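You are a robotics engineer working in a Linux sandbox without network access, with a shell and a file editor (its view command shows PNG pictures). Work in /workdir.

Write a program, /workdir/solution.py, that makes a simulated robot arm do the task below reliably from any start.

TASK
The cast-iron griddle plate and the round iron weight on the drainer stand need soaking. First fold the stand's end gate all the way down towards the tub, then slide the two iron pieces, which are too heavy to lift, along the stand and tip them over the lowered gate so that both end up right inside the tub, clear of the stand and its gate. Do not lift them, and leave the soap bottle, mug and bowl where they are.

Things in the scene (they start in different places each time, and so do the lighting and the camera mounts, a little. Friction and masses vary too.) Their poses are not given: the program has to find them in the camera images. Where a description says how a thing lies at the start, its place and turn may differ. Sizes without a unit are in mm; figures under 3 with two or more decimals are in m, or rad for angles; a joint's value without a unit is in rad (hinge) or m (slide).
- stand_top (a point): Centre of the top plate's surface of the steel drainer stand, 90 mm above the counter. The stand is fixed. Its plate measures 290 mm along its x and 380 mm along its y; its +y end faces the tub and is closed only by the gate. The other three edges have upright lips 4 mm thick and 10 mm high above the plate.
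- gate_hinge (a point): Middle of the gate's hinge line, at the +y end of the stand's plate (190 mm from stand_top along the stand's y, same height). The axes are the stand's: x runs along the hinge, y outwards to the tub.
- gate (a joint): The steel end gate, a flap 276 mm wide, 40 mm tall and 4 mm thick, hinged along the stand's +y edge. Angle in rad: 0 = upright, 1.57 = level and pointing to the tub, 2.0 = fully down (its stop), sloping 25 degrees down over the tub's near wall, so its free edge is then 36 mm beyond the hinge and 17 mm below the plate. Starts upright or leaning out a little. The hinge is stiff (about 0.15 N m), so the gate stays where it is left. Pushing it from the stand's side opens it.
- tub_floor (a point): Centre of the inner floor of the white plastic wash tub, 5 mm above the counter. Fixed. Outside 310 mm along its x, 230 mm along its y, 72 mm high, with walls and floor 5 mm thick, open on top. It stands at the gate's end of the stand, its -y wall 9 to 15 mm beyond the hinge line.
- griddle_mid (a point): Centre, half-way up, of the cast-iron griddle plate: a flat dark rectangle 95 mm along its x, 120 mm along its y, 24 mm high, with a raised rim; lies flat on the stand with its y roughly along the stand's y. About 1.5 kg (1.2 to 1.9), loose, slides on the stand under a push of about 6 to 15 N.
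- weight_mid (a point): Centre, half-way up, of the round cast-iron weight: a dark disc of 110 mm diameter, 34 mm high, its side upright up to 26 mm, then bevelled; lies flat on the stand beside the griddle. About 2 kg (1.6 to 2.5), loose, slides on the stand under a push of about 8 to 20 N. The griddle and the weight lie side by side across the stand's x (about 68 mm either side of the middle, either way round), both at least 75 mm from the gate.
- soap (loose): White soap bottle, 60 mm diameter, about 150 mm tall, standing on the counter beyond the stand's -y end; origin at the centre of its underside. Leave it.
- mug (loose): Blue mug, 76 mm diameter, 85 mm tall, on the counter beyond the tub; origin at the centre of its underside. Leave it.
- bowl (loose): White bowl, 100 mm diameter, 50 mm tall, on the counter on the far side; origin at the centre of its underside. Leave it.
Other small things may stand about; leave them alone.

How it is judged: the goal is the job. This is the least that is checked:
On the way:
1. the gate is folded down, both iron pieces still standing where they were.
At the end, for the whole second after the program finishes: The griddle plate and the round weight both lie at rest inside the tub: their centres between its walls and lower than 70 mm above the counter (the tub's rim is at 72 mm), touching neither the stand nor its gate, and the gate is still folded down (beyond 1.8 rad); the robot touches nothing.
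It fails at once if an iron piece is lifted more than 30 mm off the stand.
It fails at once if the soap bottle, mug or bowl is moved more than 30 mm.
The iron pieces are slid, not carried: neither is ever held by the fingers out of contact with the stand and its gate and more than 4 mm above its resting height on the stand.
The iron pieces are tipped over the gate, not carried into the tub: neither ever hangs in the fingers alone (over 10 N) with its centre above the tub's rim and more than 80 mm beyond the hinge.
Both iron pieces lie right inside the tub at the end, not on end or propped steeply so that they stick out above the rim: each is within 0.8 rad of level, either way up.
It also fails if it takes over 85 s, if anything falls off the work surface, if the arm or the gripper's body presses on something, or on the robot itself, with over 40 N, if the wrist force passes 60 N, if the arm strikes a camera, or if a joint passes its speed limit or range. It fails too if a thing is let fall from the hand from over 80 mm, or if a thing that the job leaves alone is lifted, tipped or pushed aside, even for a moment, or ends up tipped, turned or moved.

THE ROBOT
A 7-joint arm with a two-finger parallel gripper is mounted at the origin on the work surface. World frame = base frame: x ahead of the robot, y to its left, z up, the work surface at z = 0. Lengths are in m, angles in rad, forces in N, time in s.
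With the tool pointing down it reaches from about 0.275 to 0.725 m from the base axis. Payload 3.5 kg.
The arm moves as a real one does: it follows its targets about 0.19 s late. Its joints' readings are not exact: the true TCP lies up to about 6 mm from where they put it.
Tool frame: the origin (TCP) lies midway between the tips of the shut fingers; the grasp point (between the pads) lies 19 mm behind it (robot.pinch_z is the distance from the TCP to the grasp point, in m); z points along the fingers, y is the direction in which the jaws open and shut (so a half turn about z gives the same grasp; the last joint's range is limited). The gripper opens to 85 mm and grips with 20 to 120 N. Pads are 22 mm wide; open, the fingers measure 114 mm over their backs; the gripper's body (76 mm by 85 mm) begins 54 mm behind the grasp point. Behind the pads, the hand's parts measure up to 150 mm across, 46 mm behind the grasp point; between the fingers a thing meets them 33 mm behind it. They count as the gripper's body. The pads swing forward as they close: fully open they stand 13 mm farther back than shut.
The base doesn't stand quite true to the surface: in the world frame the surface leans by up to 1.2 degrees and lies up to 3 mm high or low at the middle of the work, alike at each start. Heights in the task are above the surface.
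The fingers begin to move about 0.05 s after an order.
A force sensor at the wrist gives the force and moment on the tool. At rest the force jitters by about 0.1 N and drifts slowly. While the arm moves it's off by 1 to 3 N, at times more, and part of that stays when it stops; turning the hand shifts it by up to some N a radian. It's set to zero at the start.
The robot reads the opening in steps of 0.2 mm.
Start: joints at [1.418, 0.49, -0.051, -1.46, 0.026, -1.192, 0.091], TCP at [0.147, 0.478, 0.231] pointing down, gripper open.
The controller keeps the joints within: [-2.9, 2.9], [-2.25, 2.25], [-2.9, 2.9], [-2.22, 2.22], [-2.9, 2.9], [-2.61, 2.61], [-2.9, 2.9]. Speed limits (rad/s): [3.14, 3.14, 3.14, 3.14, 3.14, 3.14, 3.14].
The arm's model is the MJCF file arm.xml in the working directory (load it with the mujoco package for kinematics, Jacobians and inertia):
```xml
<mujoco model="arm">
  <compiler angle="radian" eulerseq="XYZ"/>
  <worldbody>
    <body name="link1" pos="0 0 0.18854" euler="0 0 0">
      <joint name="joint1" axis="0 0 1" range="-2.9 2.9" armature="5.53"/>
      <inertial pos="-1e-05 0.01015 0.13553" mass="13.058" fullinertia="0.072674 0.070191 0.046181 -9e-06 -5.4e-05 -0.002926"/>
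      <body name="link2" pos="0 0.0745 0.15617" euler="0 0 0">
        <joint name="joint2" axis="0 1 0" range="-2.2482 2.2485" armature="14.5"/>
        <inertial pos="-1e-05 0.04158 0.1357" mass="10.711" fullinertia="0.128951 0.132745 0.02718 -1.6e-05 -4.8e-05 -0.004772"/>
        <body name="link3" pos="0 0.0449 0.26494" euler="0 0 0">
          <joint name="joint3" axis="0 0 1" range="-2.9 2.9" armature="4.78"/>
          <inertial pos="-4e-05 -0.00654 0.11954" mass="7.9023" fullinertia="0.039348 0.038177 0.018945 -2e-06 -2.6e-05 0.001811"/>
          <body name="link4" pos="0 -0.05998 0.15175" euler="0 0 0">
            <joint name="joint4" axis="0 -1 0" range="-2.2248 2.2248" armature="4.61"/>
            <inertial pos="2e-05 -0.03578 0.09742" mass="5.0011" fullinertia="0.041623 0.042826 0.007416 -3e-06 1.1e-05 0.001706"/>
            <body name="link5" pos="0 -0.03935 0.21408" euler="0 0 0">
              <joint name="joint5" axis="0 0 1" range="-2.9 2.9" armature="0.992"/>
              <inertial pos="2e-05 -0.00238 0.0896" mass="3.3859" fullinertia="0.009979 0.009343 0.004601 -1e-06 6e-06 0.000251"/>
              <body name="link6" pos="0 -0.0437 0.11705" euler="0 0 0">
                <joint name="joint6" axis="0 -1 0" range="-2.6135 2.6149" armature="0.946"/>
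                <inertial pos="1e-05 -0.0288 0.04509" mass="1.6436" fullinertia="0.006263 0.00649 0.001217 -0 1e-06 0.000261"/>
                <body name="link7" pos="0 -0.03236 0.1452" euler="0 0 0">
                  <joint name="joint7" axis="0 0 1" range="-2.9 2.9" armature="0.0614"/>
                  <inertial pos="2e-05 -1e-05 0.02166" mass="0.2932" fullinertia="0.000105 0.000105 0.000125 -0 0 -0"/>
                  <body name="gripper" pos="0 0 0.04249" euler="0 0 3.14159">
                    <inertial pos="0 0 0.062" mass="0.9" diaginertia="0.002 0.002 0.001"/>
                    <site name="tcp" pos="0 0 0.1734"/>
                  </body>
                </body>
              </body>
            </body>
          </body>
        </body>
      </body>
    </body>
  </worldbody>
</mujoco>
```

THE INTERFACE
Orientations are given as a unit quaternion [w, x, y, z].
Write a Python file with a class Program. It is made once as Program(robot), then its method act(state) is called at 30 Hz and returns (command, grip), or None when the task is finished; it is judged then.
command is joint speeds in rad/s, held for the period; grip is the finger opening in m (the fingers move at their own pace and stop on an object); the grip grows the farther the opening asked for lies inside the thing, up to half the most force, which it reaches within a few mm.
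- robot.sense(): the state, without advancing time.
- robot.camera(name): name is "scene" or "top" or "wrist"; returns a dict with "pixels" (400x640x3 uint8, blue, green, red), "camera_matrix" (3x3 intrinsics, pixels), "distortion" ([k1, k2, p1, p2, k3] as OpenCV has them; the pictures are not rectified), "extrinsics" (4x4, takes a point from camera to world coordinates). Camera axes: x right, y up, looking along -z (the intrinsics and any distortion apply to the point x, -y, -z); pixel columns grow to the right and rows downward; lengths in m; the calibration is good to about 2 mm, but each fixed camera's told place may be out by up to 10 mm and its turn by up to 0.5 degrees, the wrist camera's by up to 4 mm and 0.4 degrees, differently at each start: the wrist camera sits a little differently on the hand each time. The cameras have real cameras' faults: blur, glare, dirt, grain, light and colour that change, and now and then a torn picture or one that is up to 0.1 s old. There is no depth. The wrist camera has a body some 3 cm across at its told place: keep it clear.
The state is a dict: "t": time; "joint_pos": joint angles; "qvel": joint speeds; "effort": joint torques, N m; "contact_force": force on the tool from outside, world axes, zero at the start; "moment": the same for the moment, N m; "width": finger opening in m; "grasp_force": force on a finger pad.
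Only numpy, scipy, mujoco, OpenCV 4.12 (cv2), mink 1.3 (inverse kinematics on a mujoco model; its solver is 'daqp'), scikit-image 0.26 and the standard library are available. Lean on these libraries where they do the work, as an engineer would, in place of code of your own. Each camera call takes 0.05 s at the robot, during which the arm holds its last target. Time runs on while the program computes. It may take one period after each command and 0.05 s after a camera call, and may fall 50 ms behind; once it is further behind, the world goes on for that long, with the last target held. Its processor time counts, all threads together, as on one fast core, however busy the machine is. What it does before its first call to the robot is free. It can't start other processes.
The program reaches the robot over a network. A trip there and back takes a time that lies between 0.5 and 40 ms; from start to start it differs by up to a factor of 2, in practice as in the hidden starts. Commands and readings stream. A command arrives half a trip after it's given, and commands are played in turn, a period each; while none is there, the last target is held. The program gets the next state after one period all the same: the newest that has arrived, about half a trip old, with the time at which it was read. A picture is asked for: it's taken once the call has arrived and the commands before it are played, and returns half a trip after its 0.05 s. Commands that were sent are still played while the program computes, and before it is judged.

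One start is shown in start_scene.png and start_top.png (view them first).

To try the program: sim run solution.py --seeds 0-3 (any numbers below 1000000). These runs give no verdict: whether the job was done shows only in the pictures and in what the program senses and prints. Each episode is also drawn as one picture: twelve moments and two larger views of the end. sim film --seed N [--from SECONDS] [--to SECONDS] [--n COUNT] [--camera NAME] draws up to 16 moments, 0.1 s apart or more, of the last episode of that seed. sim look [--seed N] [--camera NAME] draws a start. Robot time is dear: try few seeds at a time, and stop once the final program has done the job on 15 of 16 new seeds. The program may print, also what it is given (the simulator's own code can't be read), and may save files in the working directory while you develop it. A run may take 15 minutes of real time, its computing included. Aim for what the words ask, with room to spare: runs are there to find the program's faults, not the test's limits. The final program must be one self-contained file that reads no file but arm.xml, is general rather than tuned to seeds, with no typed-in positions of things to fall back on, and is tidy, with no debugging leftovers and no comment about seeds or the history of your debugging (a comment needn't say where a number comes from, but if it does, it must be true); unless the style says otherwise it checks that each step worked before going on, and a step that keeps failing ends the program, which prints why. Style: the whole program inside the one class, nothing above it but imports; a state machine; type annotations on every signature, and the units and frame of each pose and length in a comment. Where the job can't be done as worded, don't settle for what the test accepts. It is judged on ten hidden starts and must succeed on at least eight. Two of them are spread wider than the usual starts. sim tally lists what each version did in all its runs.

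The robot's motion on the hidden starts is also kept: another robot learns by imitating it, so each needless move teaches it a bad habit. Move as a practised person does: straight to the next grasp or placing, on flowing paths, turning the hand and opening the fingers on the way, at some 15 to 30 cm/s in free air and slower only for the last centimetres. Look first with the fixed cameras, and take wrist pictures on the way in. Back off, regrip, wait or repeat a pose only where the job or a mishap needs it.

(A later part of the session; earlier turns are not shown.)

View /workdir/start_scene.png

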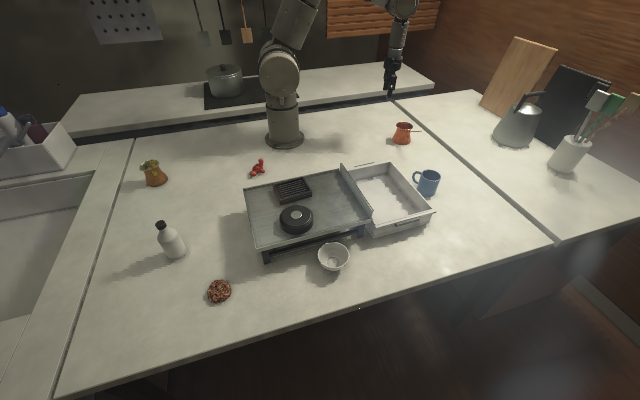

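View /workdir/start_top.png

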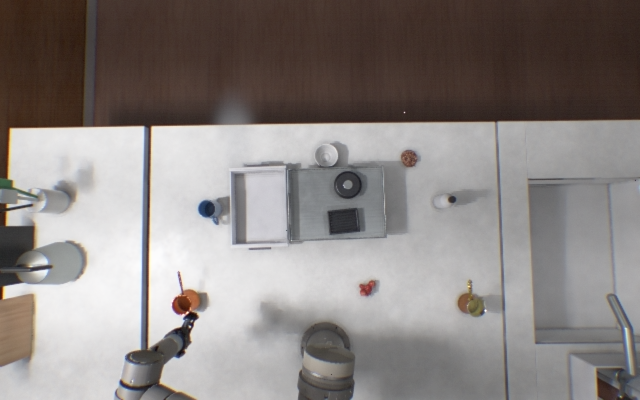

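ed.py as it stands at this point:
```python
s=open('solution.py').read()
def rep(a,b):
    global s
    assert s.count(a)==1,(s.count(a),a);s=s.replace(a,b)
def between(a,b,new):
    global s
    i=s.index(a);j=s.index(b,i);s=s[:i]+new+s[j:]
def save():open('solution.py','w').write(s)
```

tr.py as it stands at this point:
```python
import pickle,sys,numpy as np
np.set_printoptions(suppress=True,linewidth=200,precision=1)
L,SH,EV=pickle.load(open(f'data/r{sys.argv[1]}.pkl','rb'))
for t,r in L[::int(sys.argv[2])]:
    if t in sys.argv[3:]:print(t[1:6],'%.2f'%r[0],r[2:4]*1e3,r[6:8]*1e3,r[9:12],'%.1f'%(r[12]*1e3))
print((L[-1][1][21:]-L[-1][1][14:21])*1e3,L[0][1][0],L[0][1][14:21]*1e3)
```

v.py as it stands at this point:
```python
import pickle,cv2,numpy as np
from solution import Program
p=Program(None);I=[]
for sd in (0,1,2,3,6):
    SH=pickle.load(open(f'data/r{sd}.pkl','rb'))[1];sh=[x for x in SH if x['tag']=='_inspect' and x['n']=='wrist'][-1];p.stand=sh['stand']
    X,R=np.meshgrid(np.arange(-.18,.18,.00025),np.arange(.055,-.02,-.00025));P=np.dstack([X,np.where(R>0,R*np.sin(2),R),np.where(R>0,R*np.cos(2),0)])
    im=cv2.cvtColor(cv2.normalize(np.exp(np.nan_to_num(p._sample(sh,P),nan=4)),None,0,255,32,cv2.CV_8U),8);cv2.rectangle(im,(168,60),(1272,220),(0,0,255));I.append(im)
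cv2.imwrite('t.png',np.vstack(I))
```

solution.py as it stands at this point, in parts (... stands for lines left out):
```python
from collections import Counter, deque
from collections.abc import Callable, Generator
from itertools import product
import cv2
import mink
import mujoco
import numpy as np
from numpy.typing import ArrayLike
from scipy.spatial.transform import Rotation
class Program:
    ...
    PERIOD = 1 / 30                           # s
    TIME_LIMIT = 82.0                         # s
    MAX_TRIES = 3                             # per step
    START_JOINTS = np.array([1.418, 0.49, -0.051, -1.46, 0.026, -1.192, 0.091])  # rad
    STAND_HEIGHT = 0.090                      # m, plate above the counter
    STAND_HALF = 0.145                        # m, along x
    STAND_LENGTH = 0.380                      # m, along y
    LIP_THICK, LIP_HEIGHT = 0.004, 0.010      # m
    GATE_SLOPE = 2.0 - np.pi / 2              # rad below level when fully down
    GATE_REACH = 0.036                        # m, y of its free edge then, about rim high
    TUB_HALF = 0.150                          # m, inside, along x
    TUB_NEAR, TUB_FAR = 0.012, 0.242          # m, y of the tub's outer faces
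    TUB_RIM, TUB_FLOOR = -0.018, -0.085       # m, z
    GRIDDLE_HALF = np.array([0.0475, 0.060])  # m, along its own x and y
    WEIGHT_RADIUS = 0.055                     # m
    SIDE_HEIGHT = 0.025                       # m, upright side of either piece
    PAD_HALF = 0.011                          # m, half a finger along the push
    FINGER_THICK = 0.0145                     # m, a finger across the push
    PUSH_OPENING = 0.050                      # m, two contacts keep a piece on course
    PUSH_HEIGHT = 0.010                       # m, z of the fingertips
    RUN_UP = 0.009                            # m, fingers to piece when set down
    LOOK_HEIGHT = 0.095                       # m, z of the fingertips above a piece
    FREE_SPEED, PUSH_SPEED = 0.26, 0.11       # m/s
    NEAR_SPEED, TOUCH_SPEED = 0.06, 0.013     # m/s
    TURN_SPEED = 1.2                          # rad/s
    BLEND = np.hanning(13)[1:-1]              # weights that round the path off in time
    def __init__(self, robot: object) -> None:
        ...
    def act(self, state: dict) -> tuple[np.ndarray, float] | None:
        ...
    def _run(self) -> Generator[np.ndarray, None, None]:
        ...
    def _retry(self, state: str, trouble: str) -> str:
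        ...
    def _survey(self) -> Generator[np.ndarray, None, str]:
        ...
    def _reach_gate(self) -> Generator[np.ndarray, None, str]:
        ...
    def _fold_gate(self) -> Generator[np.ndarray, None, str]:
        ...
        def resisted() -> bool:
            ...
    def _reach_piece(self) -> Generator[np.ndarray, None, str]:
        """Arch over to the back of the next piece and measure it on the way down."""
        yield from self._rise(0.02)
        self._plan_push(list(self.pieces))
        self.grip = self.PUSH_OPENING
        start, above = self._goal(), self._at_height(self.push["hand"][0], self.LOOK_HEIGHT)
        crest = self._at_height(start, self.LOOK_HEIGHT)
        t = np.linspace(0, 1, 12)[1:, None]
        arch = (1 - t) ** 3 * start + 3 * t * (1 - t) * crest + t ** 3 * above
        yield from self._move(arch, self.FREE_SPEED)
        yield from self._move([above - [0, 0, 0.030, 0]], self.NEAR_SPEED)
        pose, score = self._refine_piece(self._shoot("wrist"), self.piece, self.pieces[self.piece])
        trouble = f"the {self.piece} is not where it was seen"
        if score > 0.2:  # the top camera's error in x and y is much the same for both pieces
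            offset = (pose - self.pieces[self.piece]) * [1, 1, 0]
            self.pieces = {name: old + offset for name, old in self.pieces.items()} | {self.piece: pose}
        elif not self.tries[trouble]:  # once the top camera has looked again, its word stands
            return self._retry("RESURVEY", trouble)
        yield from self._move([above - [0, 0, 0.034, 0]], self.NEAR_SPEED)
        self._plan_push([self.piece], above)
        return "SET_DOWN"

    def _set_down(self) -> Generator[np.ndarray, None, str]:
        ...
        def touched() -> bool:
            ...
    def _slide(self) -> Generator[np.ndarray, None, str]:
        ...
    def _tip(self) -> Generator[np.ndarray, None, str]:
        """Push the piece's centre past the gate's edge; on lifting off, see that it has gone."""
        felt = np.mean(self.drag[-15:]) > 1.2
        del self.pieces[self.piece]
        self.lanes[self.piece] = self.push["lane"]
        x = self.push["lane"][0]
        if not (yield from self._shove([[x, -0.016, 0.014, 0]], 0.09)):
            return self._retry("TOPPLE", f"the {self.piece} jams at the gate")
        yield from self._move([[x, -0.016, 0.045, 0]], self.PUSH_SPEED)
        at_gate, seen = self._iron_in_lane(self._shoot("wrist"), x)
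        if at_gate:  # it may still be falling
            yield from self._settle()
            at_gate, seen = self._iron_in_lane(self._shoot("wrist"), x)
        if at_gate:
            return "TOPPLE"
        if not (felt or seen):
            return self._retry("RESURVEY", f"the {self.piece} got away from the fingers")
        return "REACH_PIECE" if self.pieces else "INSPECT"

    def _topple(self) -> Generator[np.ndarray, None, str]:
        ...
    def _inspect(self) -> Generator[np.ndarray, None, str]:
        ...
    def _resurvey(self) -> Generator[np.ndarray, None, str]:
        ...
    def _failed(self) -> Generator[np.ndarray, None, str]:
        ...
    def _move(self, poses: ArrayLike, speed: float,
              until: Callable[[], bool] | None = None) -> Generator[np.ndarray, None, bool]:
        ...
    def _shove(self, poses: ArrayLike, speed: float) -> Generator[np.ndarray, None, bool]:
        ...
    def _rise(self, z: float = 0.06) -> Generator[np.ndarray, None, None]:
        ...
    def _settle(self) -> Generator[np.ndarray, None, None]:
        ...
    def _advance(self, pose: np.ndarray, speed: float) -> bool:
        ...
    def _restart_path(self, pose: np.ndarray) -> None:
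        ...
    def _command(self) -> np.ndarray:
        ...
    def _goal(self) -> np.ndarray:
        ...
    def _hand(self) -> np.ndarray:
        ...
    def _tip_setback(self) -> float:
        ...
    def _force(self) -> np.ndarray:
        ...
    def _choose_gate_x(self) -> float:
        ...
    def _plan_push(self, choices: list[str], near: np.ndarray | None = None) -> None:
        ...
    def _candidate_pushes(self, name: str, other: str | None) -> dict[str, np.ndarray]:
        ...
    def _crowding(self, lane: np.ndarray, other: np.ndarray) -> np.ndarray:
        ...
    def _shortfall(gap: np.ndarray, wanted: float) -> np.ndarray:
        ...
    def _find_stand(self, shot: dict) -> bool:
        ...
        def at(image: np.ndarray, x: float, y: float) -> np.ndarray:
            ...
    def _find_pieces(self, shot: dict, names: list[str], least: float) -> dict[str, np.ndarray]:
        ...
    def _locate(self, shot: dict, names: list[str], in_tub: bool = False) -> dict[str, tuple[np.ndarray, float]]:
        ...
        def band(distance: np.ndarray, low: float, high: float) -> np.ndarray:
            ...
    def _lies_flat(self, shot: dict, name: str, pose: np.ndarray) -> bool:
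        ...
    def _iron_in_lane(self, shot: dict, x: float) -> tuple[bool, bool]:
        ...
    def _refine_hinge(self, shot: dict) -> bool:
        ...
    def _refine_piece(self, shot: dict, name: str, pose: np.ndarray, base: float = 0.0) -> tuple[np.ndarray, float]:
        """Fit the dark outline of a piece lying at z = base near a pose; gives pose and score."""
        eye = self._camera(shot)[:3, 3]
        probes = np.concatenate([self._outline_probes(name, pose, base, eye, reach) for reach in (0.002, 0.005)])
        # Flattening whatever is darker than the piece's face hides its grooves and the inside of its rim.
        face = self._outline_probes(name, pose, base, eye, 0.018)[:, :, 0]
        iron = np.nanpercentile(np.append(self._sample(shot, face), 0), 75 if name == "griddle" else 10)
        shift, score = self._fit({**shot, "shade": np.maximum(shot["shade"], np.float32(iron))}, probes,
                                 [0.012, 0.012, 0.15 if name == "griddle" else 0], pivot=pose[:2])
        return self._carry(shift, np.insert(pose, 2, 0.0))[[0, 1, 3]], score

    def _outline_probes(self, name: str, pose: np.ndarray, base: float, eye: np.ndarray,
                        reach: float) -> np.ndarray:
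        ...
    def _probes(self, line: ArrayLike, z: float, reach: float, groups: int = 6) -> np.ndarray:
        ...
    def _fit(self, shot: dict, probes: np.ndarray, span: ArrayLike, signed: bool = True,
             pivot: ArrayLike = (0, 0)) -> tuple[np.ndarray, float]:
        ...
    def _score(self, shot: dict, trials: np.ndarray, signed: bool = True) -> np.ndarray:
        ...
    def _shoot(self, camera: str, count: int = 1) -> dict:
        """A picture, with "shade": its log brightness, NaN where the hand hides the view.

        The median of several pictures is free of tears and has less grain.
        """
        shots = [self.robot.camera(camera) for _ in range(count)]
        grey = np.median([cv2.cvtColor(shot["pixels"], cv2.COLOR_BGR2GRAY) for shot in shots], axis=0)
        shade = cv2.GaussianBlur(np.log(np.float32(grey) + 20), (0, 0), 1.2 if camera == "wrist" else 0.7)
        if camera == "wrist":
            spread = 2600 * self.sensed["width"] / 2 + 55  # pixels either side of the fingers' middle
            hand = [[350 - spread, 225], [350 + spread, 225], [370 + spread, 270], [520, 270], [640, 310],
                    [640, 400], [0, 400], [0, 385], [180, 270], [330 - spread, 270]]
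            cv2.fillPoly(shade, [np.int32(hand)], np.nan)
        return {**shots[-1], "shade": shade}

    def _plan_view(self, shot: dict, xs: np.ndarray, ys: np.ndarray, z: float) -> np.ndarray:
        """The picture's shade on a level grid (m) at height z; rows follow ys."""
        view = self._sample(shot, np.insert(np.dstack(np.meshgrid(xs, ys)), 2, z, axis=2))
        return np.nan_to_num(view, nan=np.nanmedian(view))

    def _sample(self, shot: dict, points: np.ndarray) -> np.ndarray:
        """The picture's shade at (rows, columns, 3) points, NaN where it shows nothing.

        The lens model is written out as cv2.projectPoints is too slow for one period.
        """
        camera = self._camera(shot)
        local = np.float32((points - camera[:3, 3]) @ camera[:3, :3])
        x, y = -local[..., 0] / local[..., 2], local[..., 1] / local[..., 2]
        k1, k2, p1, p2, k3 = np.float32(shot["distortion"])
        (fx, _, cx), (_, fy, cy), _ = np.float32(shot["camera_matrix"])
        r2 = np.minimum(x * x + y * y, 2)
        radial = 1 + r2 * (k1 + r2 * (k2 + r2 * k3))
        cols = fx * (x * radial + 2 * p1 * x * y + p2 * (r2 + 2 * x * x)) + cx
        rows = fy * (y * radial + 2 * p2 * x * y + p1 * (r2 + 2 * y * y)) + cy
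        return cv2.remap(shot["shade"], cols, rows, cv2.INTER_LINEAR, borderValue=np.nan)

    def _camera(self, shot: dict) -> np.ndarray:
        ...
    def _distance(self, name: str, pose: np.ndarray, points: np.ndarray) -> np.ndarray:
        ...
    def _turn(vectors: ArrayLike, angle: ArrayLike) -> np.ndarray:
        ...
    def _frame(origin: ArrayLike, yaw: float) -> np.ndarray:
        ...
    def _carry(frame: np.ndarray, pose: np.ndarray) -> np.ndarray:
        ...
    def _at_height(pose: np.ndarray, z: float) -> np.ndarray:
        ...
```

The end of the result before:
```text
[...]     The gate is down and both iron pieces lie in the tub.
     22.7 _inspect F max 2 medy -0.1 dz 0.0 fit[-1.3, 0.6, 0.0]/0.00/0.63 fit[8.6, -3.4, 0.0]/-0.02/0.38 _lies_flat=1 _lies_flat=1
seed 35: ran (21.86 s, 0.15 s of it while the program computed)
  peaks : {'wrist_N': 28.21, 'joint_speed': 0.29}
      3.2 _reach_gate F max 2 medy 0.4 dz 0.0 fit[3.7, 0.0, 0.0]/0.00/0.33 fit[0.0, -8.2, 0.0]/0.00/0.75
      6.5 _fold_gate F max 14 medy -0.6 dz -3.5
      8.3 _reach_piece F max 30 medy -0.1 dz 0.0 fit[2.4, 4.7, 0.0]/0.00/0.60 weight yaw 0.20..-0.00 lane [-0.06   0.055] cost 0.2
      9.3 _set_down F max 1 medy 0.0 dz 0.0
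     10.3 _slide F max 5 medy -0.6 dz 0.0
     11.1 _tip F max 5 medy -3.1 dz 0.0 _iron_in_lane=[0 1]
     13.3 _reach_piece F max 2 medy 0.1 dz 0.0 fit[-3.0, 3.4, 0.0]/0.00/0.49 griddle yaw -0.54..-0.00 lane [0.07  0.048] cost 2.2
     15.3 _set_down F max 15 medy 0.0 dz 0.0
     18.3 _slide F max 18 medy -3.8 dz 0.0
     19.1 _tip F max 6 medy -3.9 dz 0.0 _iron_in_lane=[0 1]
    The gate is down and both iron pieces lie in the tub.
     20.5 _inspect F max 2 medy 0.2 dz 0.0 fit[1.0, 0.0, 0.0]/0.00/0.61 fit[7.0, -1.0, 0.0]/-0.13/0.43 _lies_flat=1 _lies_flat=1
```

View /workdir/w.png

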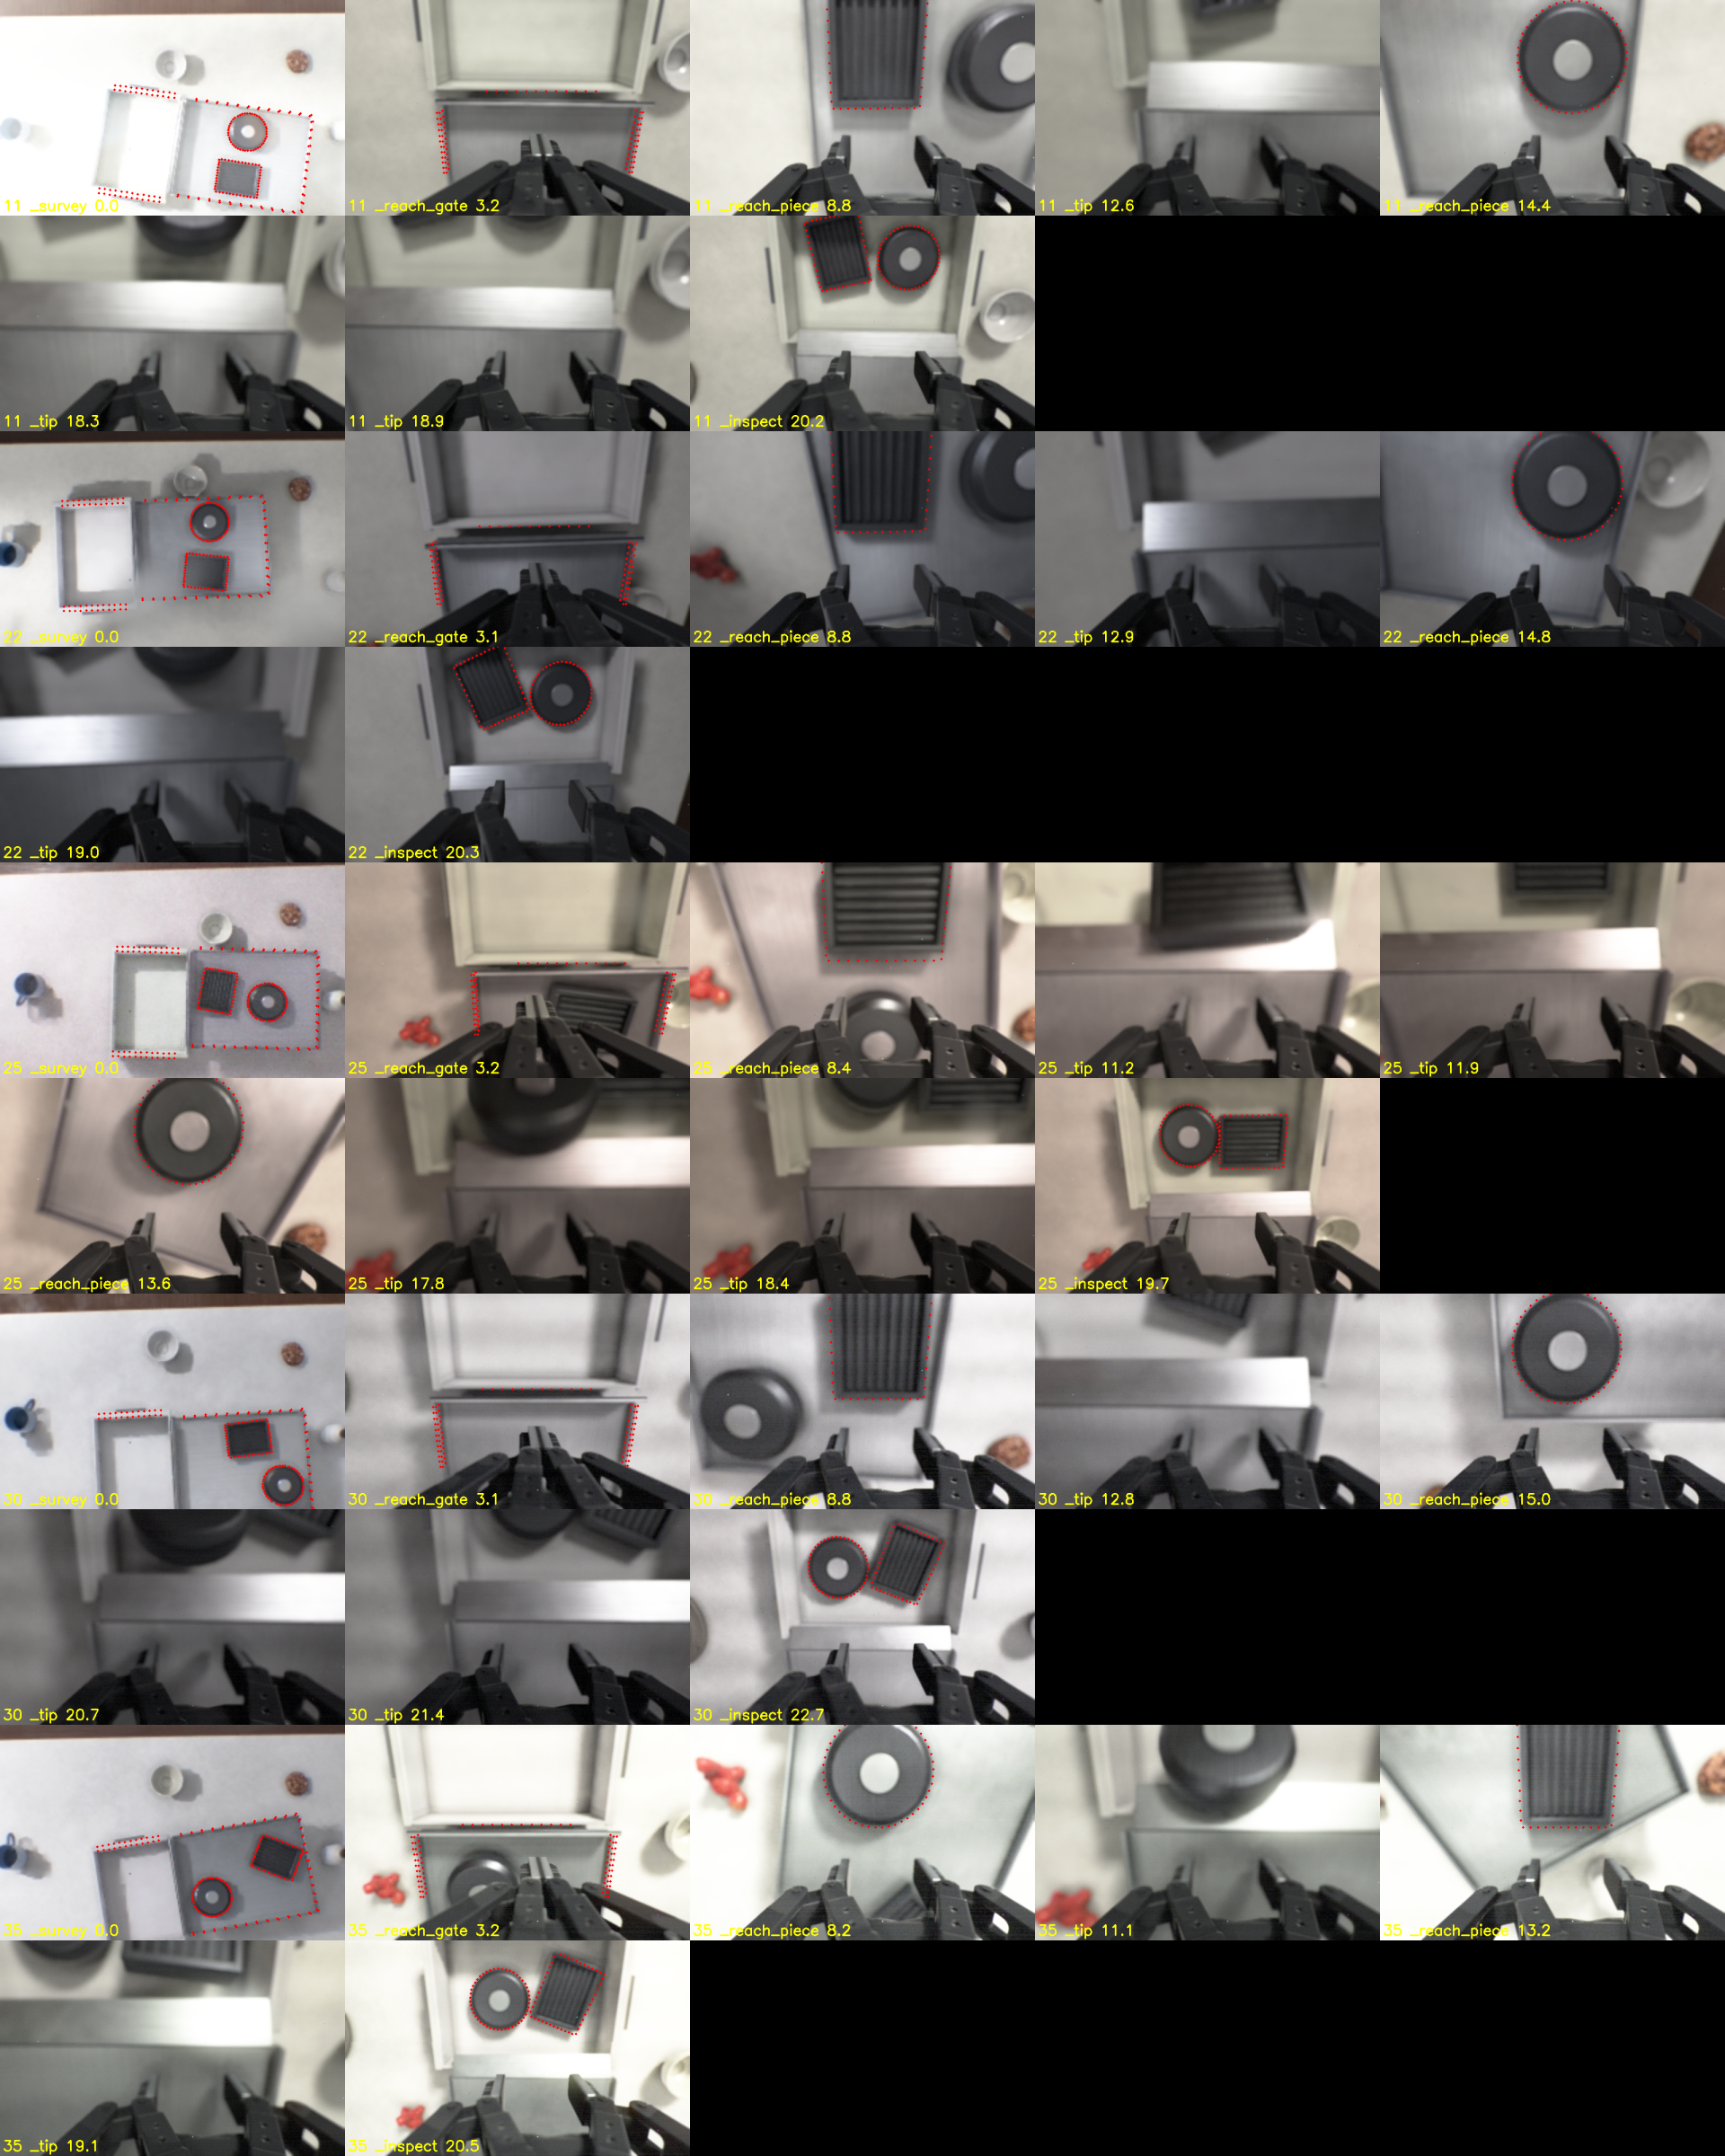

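```bash
cd /workdir; cat > p7.py <<'E'
from ed import *
rep("        felt = np.mean(self.drag[-15:]) > 1.2\n","")
rep("        yield from self._move([[x, -0.016, 0.045, 0]], self.PUSH_SPEED)\n","        felt = np.mean(self.drag) > 1.0\n        yield from self._move([[x, -0.016, 0.080, 0]], self.PUSH_SPEED)\n")
rep('''        if camera == "wrist":
            spread = 2600 * self.sensed["width"] / 2 + 55  # pixels either side of the fingers' middle''','''        if camera == "wrist":  # the hand's outline in the picture, in pixels
            spread = 1300 * self.sensed["width"] + 55''')
rep("# Flattening whatever","# Flattening whatever")
rep('''(x, y, z, yaw of''' if 0 else '''
        The lens model is written out as cv2.projectPoints is too slow for one period.
        """''','''        """''')
rep('''NaN where it shows nothing.
        """''','''NaN where it shows nothing."""''')
rep('''        """Arch over to the back''','''        """Arch over to the back''')
save()
E
python p7.py; cat > v.py <<'E'
import pickle,cv2,numpy as np
from solution import Program
np.set_printoptions(linewidth=200)
p=Program(None)
for sd in (0,1,2,3,6,11,22,25,30,35):
    L,SH,_=pickle.load(open(f'data/r{sd}.pkl','rb'));sh=[x for x in SH if x['tag']=='_inspect' and x['n']=='wrist'][-1];p.stand=sh['stand'];p.tub_x=sh['tub_x'];o=[]
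    for n,(q,sc) in p._locate(sh,['weight','griddle'],True).items():
        P=p._outline_probes(n,q,p.TUB_FLOOR,p._camera(sh)[:3,3],.005);c=np.diff(p._sample(sh,P.reshape(-1,2,3)));o.append('%.2f %.0f'%(np.sum(c>.1)/np.isfinite(c).sum(),P[:,:,1,1].min()*1e3))
    e=SH[1];p.stand=e['stand'];print(sd,o,'empty tub',[round(float(v[1]),2) for v in p._locate(e,['weight','griddle'],True).values()])
A=np.array([l[1] for l in L]);t=np.arange(.5,A[-1,0],.2);P=np.array([np.interp(t,A[:,0],A[:,i]) for i in(5,6,7)]);print(np.round(np.linalg.norm(np.diff(P),axis=0)*500).astype(int))
E
python v.py; python tr.py 30 3 _set_down _slide | sed -n 42,62p; sed -n 95,290p solution.py
```

```text
0 ['1.00 93', '1.00 65'] empty tub [0.09, 0.0]
1 ['0.84 83', '0.96 90'] empty tub [0.24, 0.04]
2 ['0.93 66', '1.00 75'] empty tub [0.1, 0.06]
3 ['1.00 81', '1.00 71'] empty tub [0.03, 0.0]
6 ['0.98 80', '0.91 55'] empty tub [0.16, 0.08]
11 ['1.00 99', '1.00 97'] empty tub [0.1, 0.0]
22 ['1.00 92', '1.00 84'] empty tub [0.1, 0.0]
25 ['0.93 72', '0.82 69'] empty tub [0.02, 0.01]
30 ['0.96 72', '0.91 60'] empty tub [0.13, 0.04]
35 ['1.00 71', '0.92 62'] empty tub [0.14, 0.0]
[ 5 18 25 26 26 26 26 26 26 26 26 25 14  5  5 11 14  9  6  6  5  6  5  6  6  5  3  1  1  1  1  3 18 21 23 25 25 17  6  5  7  9  6  6  3  2  6 10 10 10 10  9  9  6 10 18 22 24 25 24 26 25 15  5  4  8
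  8  6  4  2  1  1  1  1  0  3  6 10 11 11 11 11 10 11 11 11 11 11 11 10 10  9  9  6  8 17 24 26 20]
set_d 16.16 [-371.4   15. ] [-370.9   18.7] [-0.2 -0.   0.1] 0.0
set_d 16.26 [-371.4   13.7] [-371.   17.] [-0.2  0.3 -0.1] 0.0
set_d 16.36 [-371.4   12.4] [-371.1   15.6] [-0.5  0.2  0.3] 0.0
set_d 16.46 [-371.4   11.1] [-371.1   14.2] [-0.2  0.3 -0.3] 0.0
set_d 16.56 [-371.4    9.8] [-371.2   12.9] [-0.4  0.3 -0.3] 0.0
set_d 16.66 [-371.4    8.5] [-371.2   11.5] [ 0.   0.1 -0.4] 0.0
set_d 16.76 [-371.4    7.2] [-371.1   10.1] [-0.3 -0.2  0.3] 0.0
set_d 16.86 [-371.4    5.9] [-371.1    8.8] [-0.4  0.3  0.2] 0.0
set_d 16.96 [-371.1   10.4] [-371.2    9.8] [-0.9  3.8 11.2] 0.0
slide 17.06 [-370.9   12.3] [-371.2    9.8] [-1.2  4.1 13.1] 1.3
slide 17.16 [-368.7   14.4] [-371.1    9.9] [0.4 1.7 9.9] 2.5
slide 17.26 [-363.3   15. ] [-370.    10.7] [-0.5  0.5 -0.8] 2.2
slide 17.36 [-354.7   15. ] [-369.5   14.6] [ 0.2 -0.4  0.6] 1.8
slide 17.46 [-344.1   14.7] [-363.8   16.2] [-0.2 -0.4  0.2] 1.5
slide 17.56 [-333.2   13.4] [-356.7   16.6] [ 1.2 -6.6 -3.5] 1.0
slide 17.66 [-322.6   11.5] [-346.7   16.4] [ 0.  -4.2  2.6] 0.7
slide 17.76 [-312.    10.3] [-336.3   15.5] [-0.9 -5.8  6.1] 1.0
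slide 17.86 [-301.2   10. ] [-325.3   13.6] [ 0.3 -4.9  4.6] 1.2
slide 17.96 [-290.2   10. ] [-314.6   12.5] [ 0.1 -4.1  5. ] 1.5
slide 18.06 [-279.3   10. ] [-303.9   12.3] [-0.5 -4.9  5.6] 1.8
slide 18.16 [-268.8   10. ] [-293.1   12.5] [ 0.1 -4.3  4.6] 2.0

    # ---------------------------------------------------------------- states

    def _run(self) -> Generator[np.ndarray, None, None]:
        states = {
            "SURVEY": self._survey,
            "REACH_GATE": self._reach_gate,
            "FOLD_GATE": self._fold_gate,
            "REACH_PIECE": self._reach_piece,
            "SET_DOWN": self._set_down,
            "SLIDE": self._slide,
            "TIP": self._tip,
            "TOPPLE": self._topple,
            "INSPECT": self._inspect,
            "RESURVEY": self._resurvey,
            "FAILED": self._failed,
        }
        state = "SURVEY"
        while state != "DONE":
            state = yield from states[state]()

    def _retry(self, state: str, trouble: str) -> str:
        """The state to recover in, or FAILED if this trouble keeps coming back."""
        self.tries[trouble] += 1
        if self.tries[trouble] < self.MAX_TRIES:
            print(f"Trying again: {trouble}.")
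            return state
        print(f"Giving up: {trouble}.")
        return "FAILED"

    def _survey(self) -> Generator[np.ndarray, None, str]:
        """Find the stand, the tub and the pieces from above."""
        yield np.zeros(7)
        shot = self._shoot("top", 3)
        if not self._find_stand(shot):
            return self._retry("SURVEY", "the stand is not to be seen")
        self.pieces = self._find_pieces(shot, ["weight", "griddle"], 0.12)
        if len(self.pieces) < 2:
            return self._retry("SURVEY", "the two iron pieces are not both to be seen")
        yield np.zeros(7)
        self.stand_from_top = self.stand.copy()
        # Speeds add to the controller's target, below which the arm sags a little at first.
        joints = self.sensed["joint_pos"]
        self.commanded.update(self.START_JOINTS if np.allclose(joints, self.START_JOINTS, atol=0.02) else joints)
        self._restart_path(self._hand())
        return "REACH_GATE"

    def _reach_gate(self) -> Generator[np.ndarray, None, str]:
        """Fly in over the gate, shutting the fingers, and fix the hinge on the way down."""
        self.grip = 0.0
        self.gate_x = self._choose_gate_x()
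        trouble = "the wrist camera does not find the hinge"
        x, y = np.clip(self.gate_x, -0.06, 0.06), 0.02 * self.tries[trouble]  # a retry looks from elsewhere
        yield from self._move([[x, y + 0.005, 0.140, 0]], self.FREE_SPEED)
        yield from self._move([[x, y - 0.002, 0.108, 0]], self.NEAR_SPEED)
        if not self._refine_hinge(self._shoot("wrist")):
            return self._retry("REACH_GATE", trouble)
        return "FOLD_GATE"

    def _fold_gate(self) -> Generator[np.ndarray, None, str]:
        """Push the gate over from behind and press it down until its stop is felt."""
        x, y = self.gate_x, self.press_y
        rest = self._force()

        def resisted() -> bool:
            return self._force()[2] - rest[2] > 14.0

        yield from self._move([[x, -0.026, 0.060, 0]], 0.15)
        swing = [[x, -0.024, 0.026, 0], [x, 0.010, 0.020, 0], [x, y - 0.004, 0.009, 0], [x, y, -0.003, 0]]
        stopped = (yield from self._move(swing, self.NEAR_SPEED, resisted)) or (
            yield from self._move([[x, y, -0.024, 0]], self.TOUCH_SPEED, resisted))
        # The fingertips' rear edge bears on the flap's upper face, 2 mm off the hinge line.
        hand = self._hand()
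        excess = hand[2] - (0.002 - (hand[1] - self.PAD_HALF) * np.tan(self.GATE_SLOPE))
        if not stopped or excess > 0.008:
            self.press_y += 0.006 if stopped else -0.008
            yield from self._rise()
            return self._retry("FOLD_GATE", "the gate's stop was not felt where it should be")
        self.stand[2, 3] += excess  # the touch also tells the plate's height
        return "REACH_PIECE"

    def _reach_piece(self) -> Generator[np.ndarray, None, str]:
        """Arch over to the back of the next piece and measure it on the way down."""
        yield from self._rise(0.02)
        self._plan_push(list(self.pieces))
        self.grip = self.PUSH_OPENING
        start, above = self._goal(), self._at_height(self.push["hand"][0], self.LOOK_HEIGHT)
        crest = self._at_height(start, self.LOOK_HEIGHT)
        t = np.linspace(0, 1, 12)[1:, None]
        arch = (1 - t) ** 3 * start + 3 * t * (1 - t) * crest + t ** 3 * above
        yield from self._move(arch, self.FREE_SPEED)
        yield from self._move([above - [0, 0, 0.030, 0]], self.NEAR_SPEED)
        pose, score = self._refine_piece(self._shoot("wrist"), self.piece, self.pieces[self.piece])
        trouble = f"the {self.piece} is not where it was seen"
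        if score > 0.2:  # the top camera's error in x and y is much the same for both pieces
            offset = (pose - self.pieces[self.piece]) * [1, 1, 0]
            self.pieces = {name: old + offset for name, old in self.pieces.items()} | {self.piece: pose}
        elif not self.tries[trouble]:  # once the top camera has looked again, its word stands
            return self._retry("RESURVEY", trouble)
        yield from self._move([above - [0, 0, 0.034, 0]], self.NEAR_SPEED)
        self._plan_push([self.piece], above)
        return "SET_DOWN"

    def _set_down(self) -> Generator[np.ndarray, None, str]:
        """Lower the fingers behind the piece; where a lip lies under them, feel for it."""
        start = self.push["hand"][0]
        on_lip = start[2] > self.PUSH_HEIGHT
        rest = self._force()

        def touched() -> bool:
            return self._force()[2] - rest[2] > 4.0

        yield from self._move([self._at_height(start, 0.042)], self.PUSH_SPEED)
        hit = yield from self._move([start + [0, 0, 0.003, 0]], self.NEAR_SPEED, touched)
        if not hit:
            low = 0.002 if on_lip else self.PUSH_HEIGHT
            hit = yield from self._move([self._at_height(start, low)], self.TOUCH_SPEED, touched)
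        if hit:
            excess = self._hand()[2] - (self.LIP_HEIGHT if on_lip else 0.0)
            if excess > 0.009:
                self.blocked.append(start)
                return self._retry("RESURVEY", f"the fingers find no room behind the {self.piece}")
            self.stand[2, 3] += excess
        yield from self._move([start], self.NEAR_SPEED)
        return "SLIDE"

    def _slide(self) -> Generator[np.ndarray, None, str]:
        """Push the piece along its curve until its centre is at the hinge."""
        if not (yield from self._shove(self.push["hand"][1:2], self.NEAR_SPEED)) or not (
                yield from self._shove(self.push["hand"][2:], self.PUSH_SPEED)):
            return self._retry("RESURVEY", f"the {self.piece} will not slide")
        return "TIP"

    def _tip(self) -> Generator[np.ndarray, None, str]:
        """Push the piece's centre past the gate's edge; on lifting off, see that it has gone."""
        del self.pieces[self.piece]
        self.lanes[self.piece] = self.push["lane"]
        x = self.push["lane"][0]
        if not (yield from self._shove([[x, -0.016, 0.014, 0]], 0.09)):
            return self._retry("TOPPLE", f"the {self.piece} jams at the gate")
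        felt = np.mean(self.drag) > 1.0
        yield from self._move([[x, -0.016, 0.080, 0]], self.PUSH_SPEED)
        at_gate, seen = self._iron_in_lane(self._shoot("wrist"), x)
        if at_gate:  # it may still be falling
            yield from self._settle()
            at_gate, seen = self._iron_in_lane(self._shoot("wrist"), x)
        if at_gate:
            return "TOPPLE"
        if not (felt or seen):
            return self._retry("RESURVEY", f"the {self.piece} got away from the fingers")
        return "REACH_PIECE" if self.pieces else "INSPECT"

    def _topple(self) -> Generator[np.ndarray, None, str]:
        """Stroke down the gate and on above the rim, so that a propped piece falls flat."""
        x = self.lanes[self.piece][0]
        yield from self._move([[x, -0.065, 0.05, 0]], 0.18)
        yield from self._shove([[x, -0.065, 0.012, 0], [x, -0.005, 0.006, 0]], self.NEAR_SPEED)
        stroke = [[x, 0.008, 0.005, 0], [x, 0.044, -0.011, 0], [x, 0.155, -0.011, 0]]
        if not (yield from self._shove(stroke, 0.025)):
            yield from self._move([self._goal() + [0, -0.015, 0.015, 0]], self.NEAR_SPEED)
            return self._retry("INSPECT", f"the {self.piece} jams at the gate")
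        if np.ptp(self.drag) < 2.5:
            self.swept.add(self.piece)
        return "REACH_PIECE" if self.pieces else "INSPECT"

    def _inspect(self) -> Generator[np.ndarray, None, str]:
        """Withdraw above the tub and see that the tipped pieces lie flat in it."""
        yield from self._rise()
        yield from self._move([[self.tub_x, 0.075, 0.17, 0]], self.FREE_SPEED)
        yield from self._settle()
        shot = self._shoot("wrist")
        for name, (pose, score) in self._locate(shot, list(self.lanes), in_tub=True).items():
            if score < 0.15:
                self.piece = name
                return self._retry("RESURVEY", f"the {name} is not seen in the tub")
            if not self._lies_flat(shot, name, pose) and name not in self.swept:
                self.piece, self.lanes[name][0] = name, np.clip(pose[0], -0.09, 0.09)
                return self._retry("TOPPLE", f"the {name} does not lie flat in the tub")
        if self.pieces:
            return "REACH_PIECE"
        print("The gate is down and both iron pieces lie in the tub.")
        return "DONE"

    def _resurvey(self) -> Generator[np.ndarray, None, str]:
        """After a mishap, take the arm out of the top camera's way and see what is on the stand."""
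        yield from self._rise()
        yield from self._move([[-0.05, 0.22, 0.14, 0]], self.FREE_SPEED)
        yield from self._settle()
        shot = self._shoot("top", 3)
        shot["extrinsics"] = self.stand @ np.linalg.inv(self.stand_from_top) @ shot["extrinsics"]
        found = self._find_pieces(shot, [*self.pieces, self.piece], 0.22)
        for name in self.pieces.keys() - found.keys():
            self.lanes[name] = np.array([self.pieces[name][0], self.WEIGHT_RADIUS])
        self.pieces = found
        self.lanes = {name: lane for name, lane in self.lanes.items() if name not in found}
        return "REACH_PIECE" if self.pieces else "INSPECT"
```

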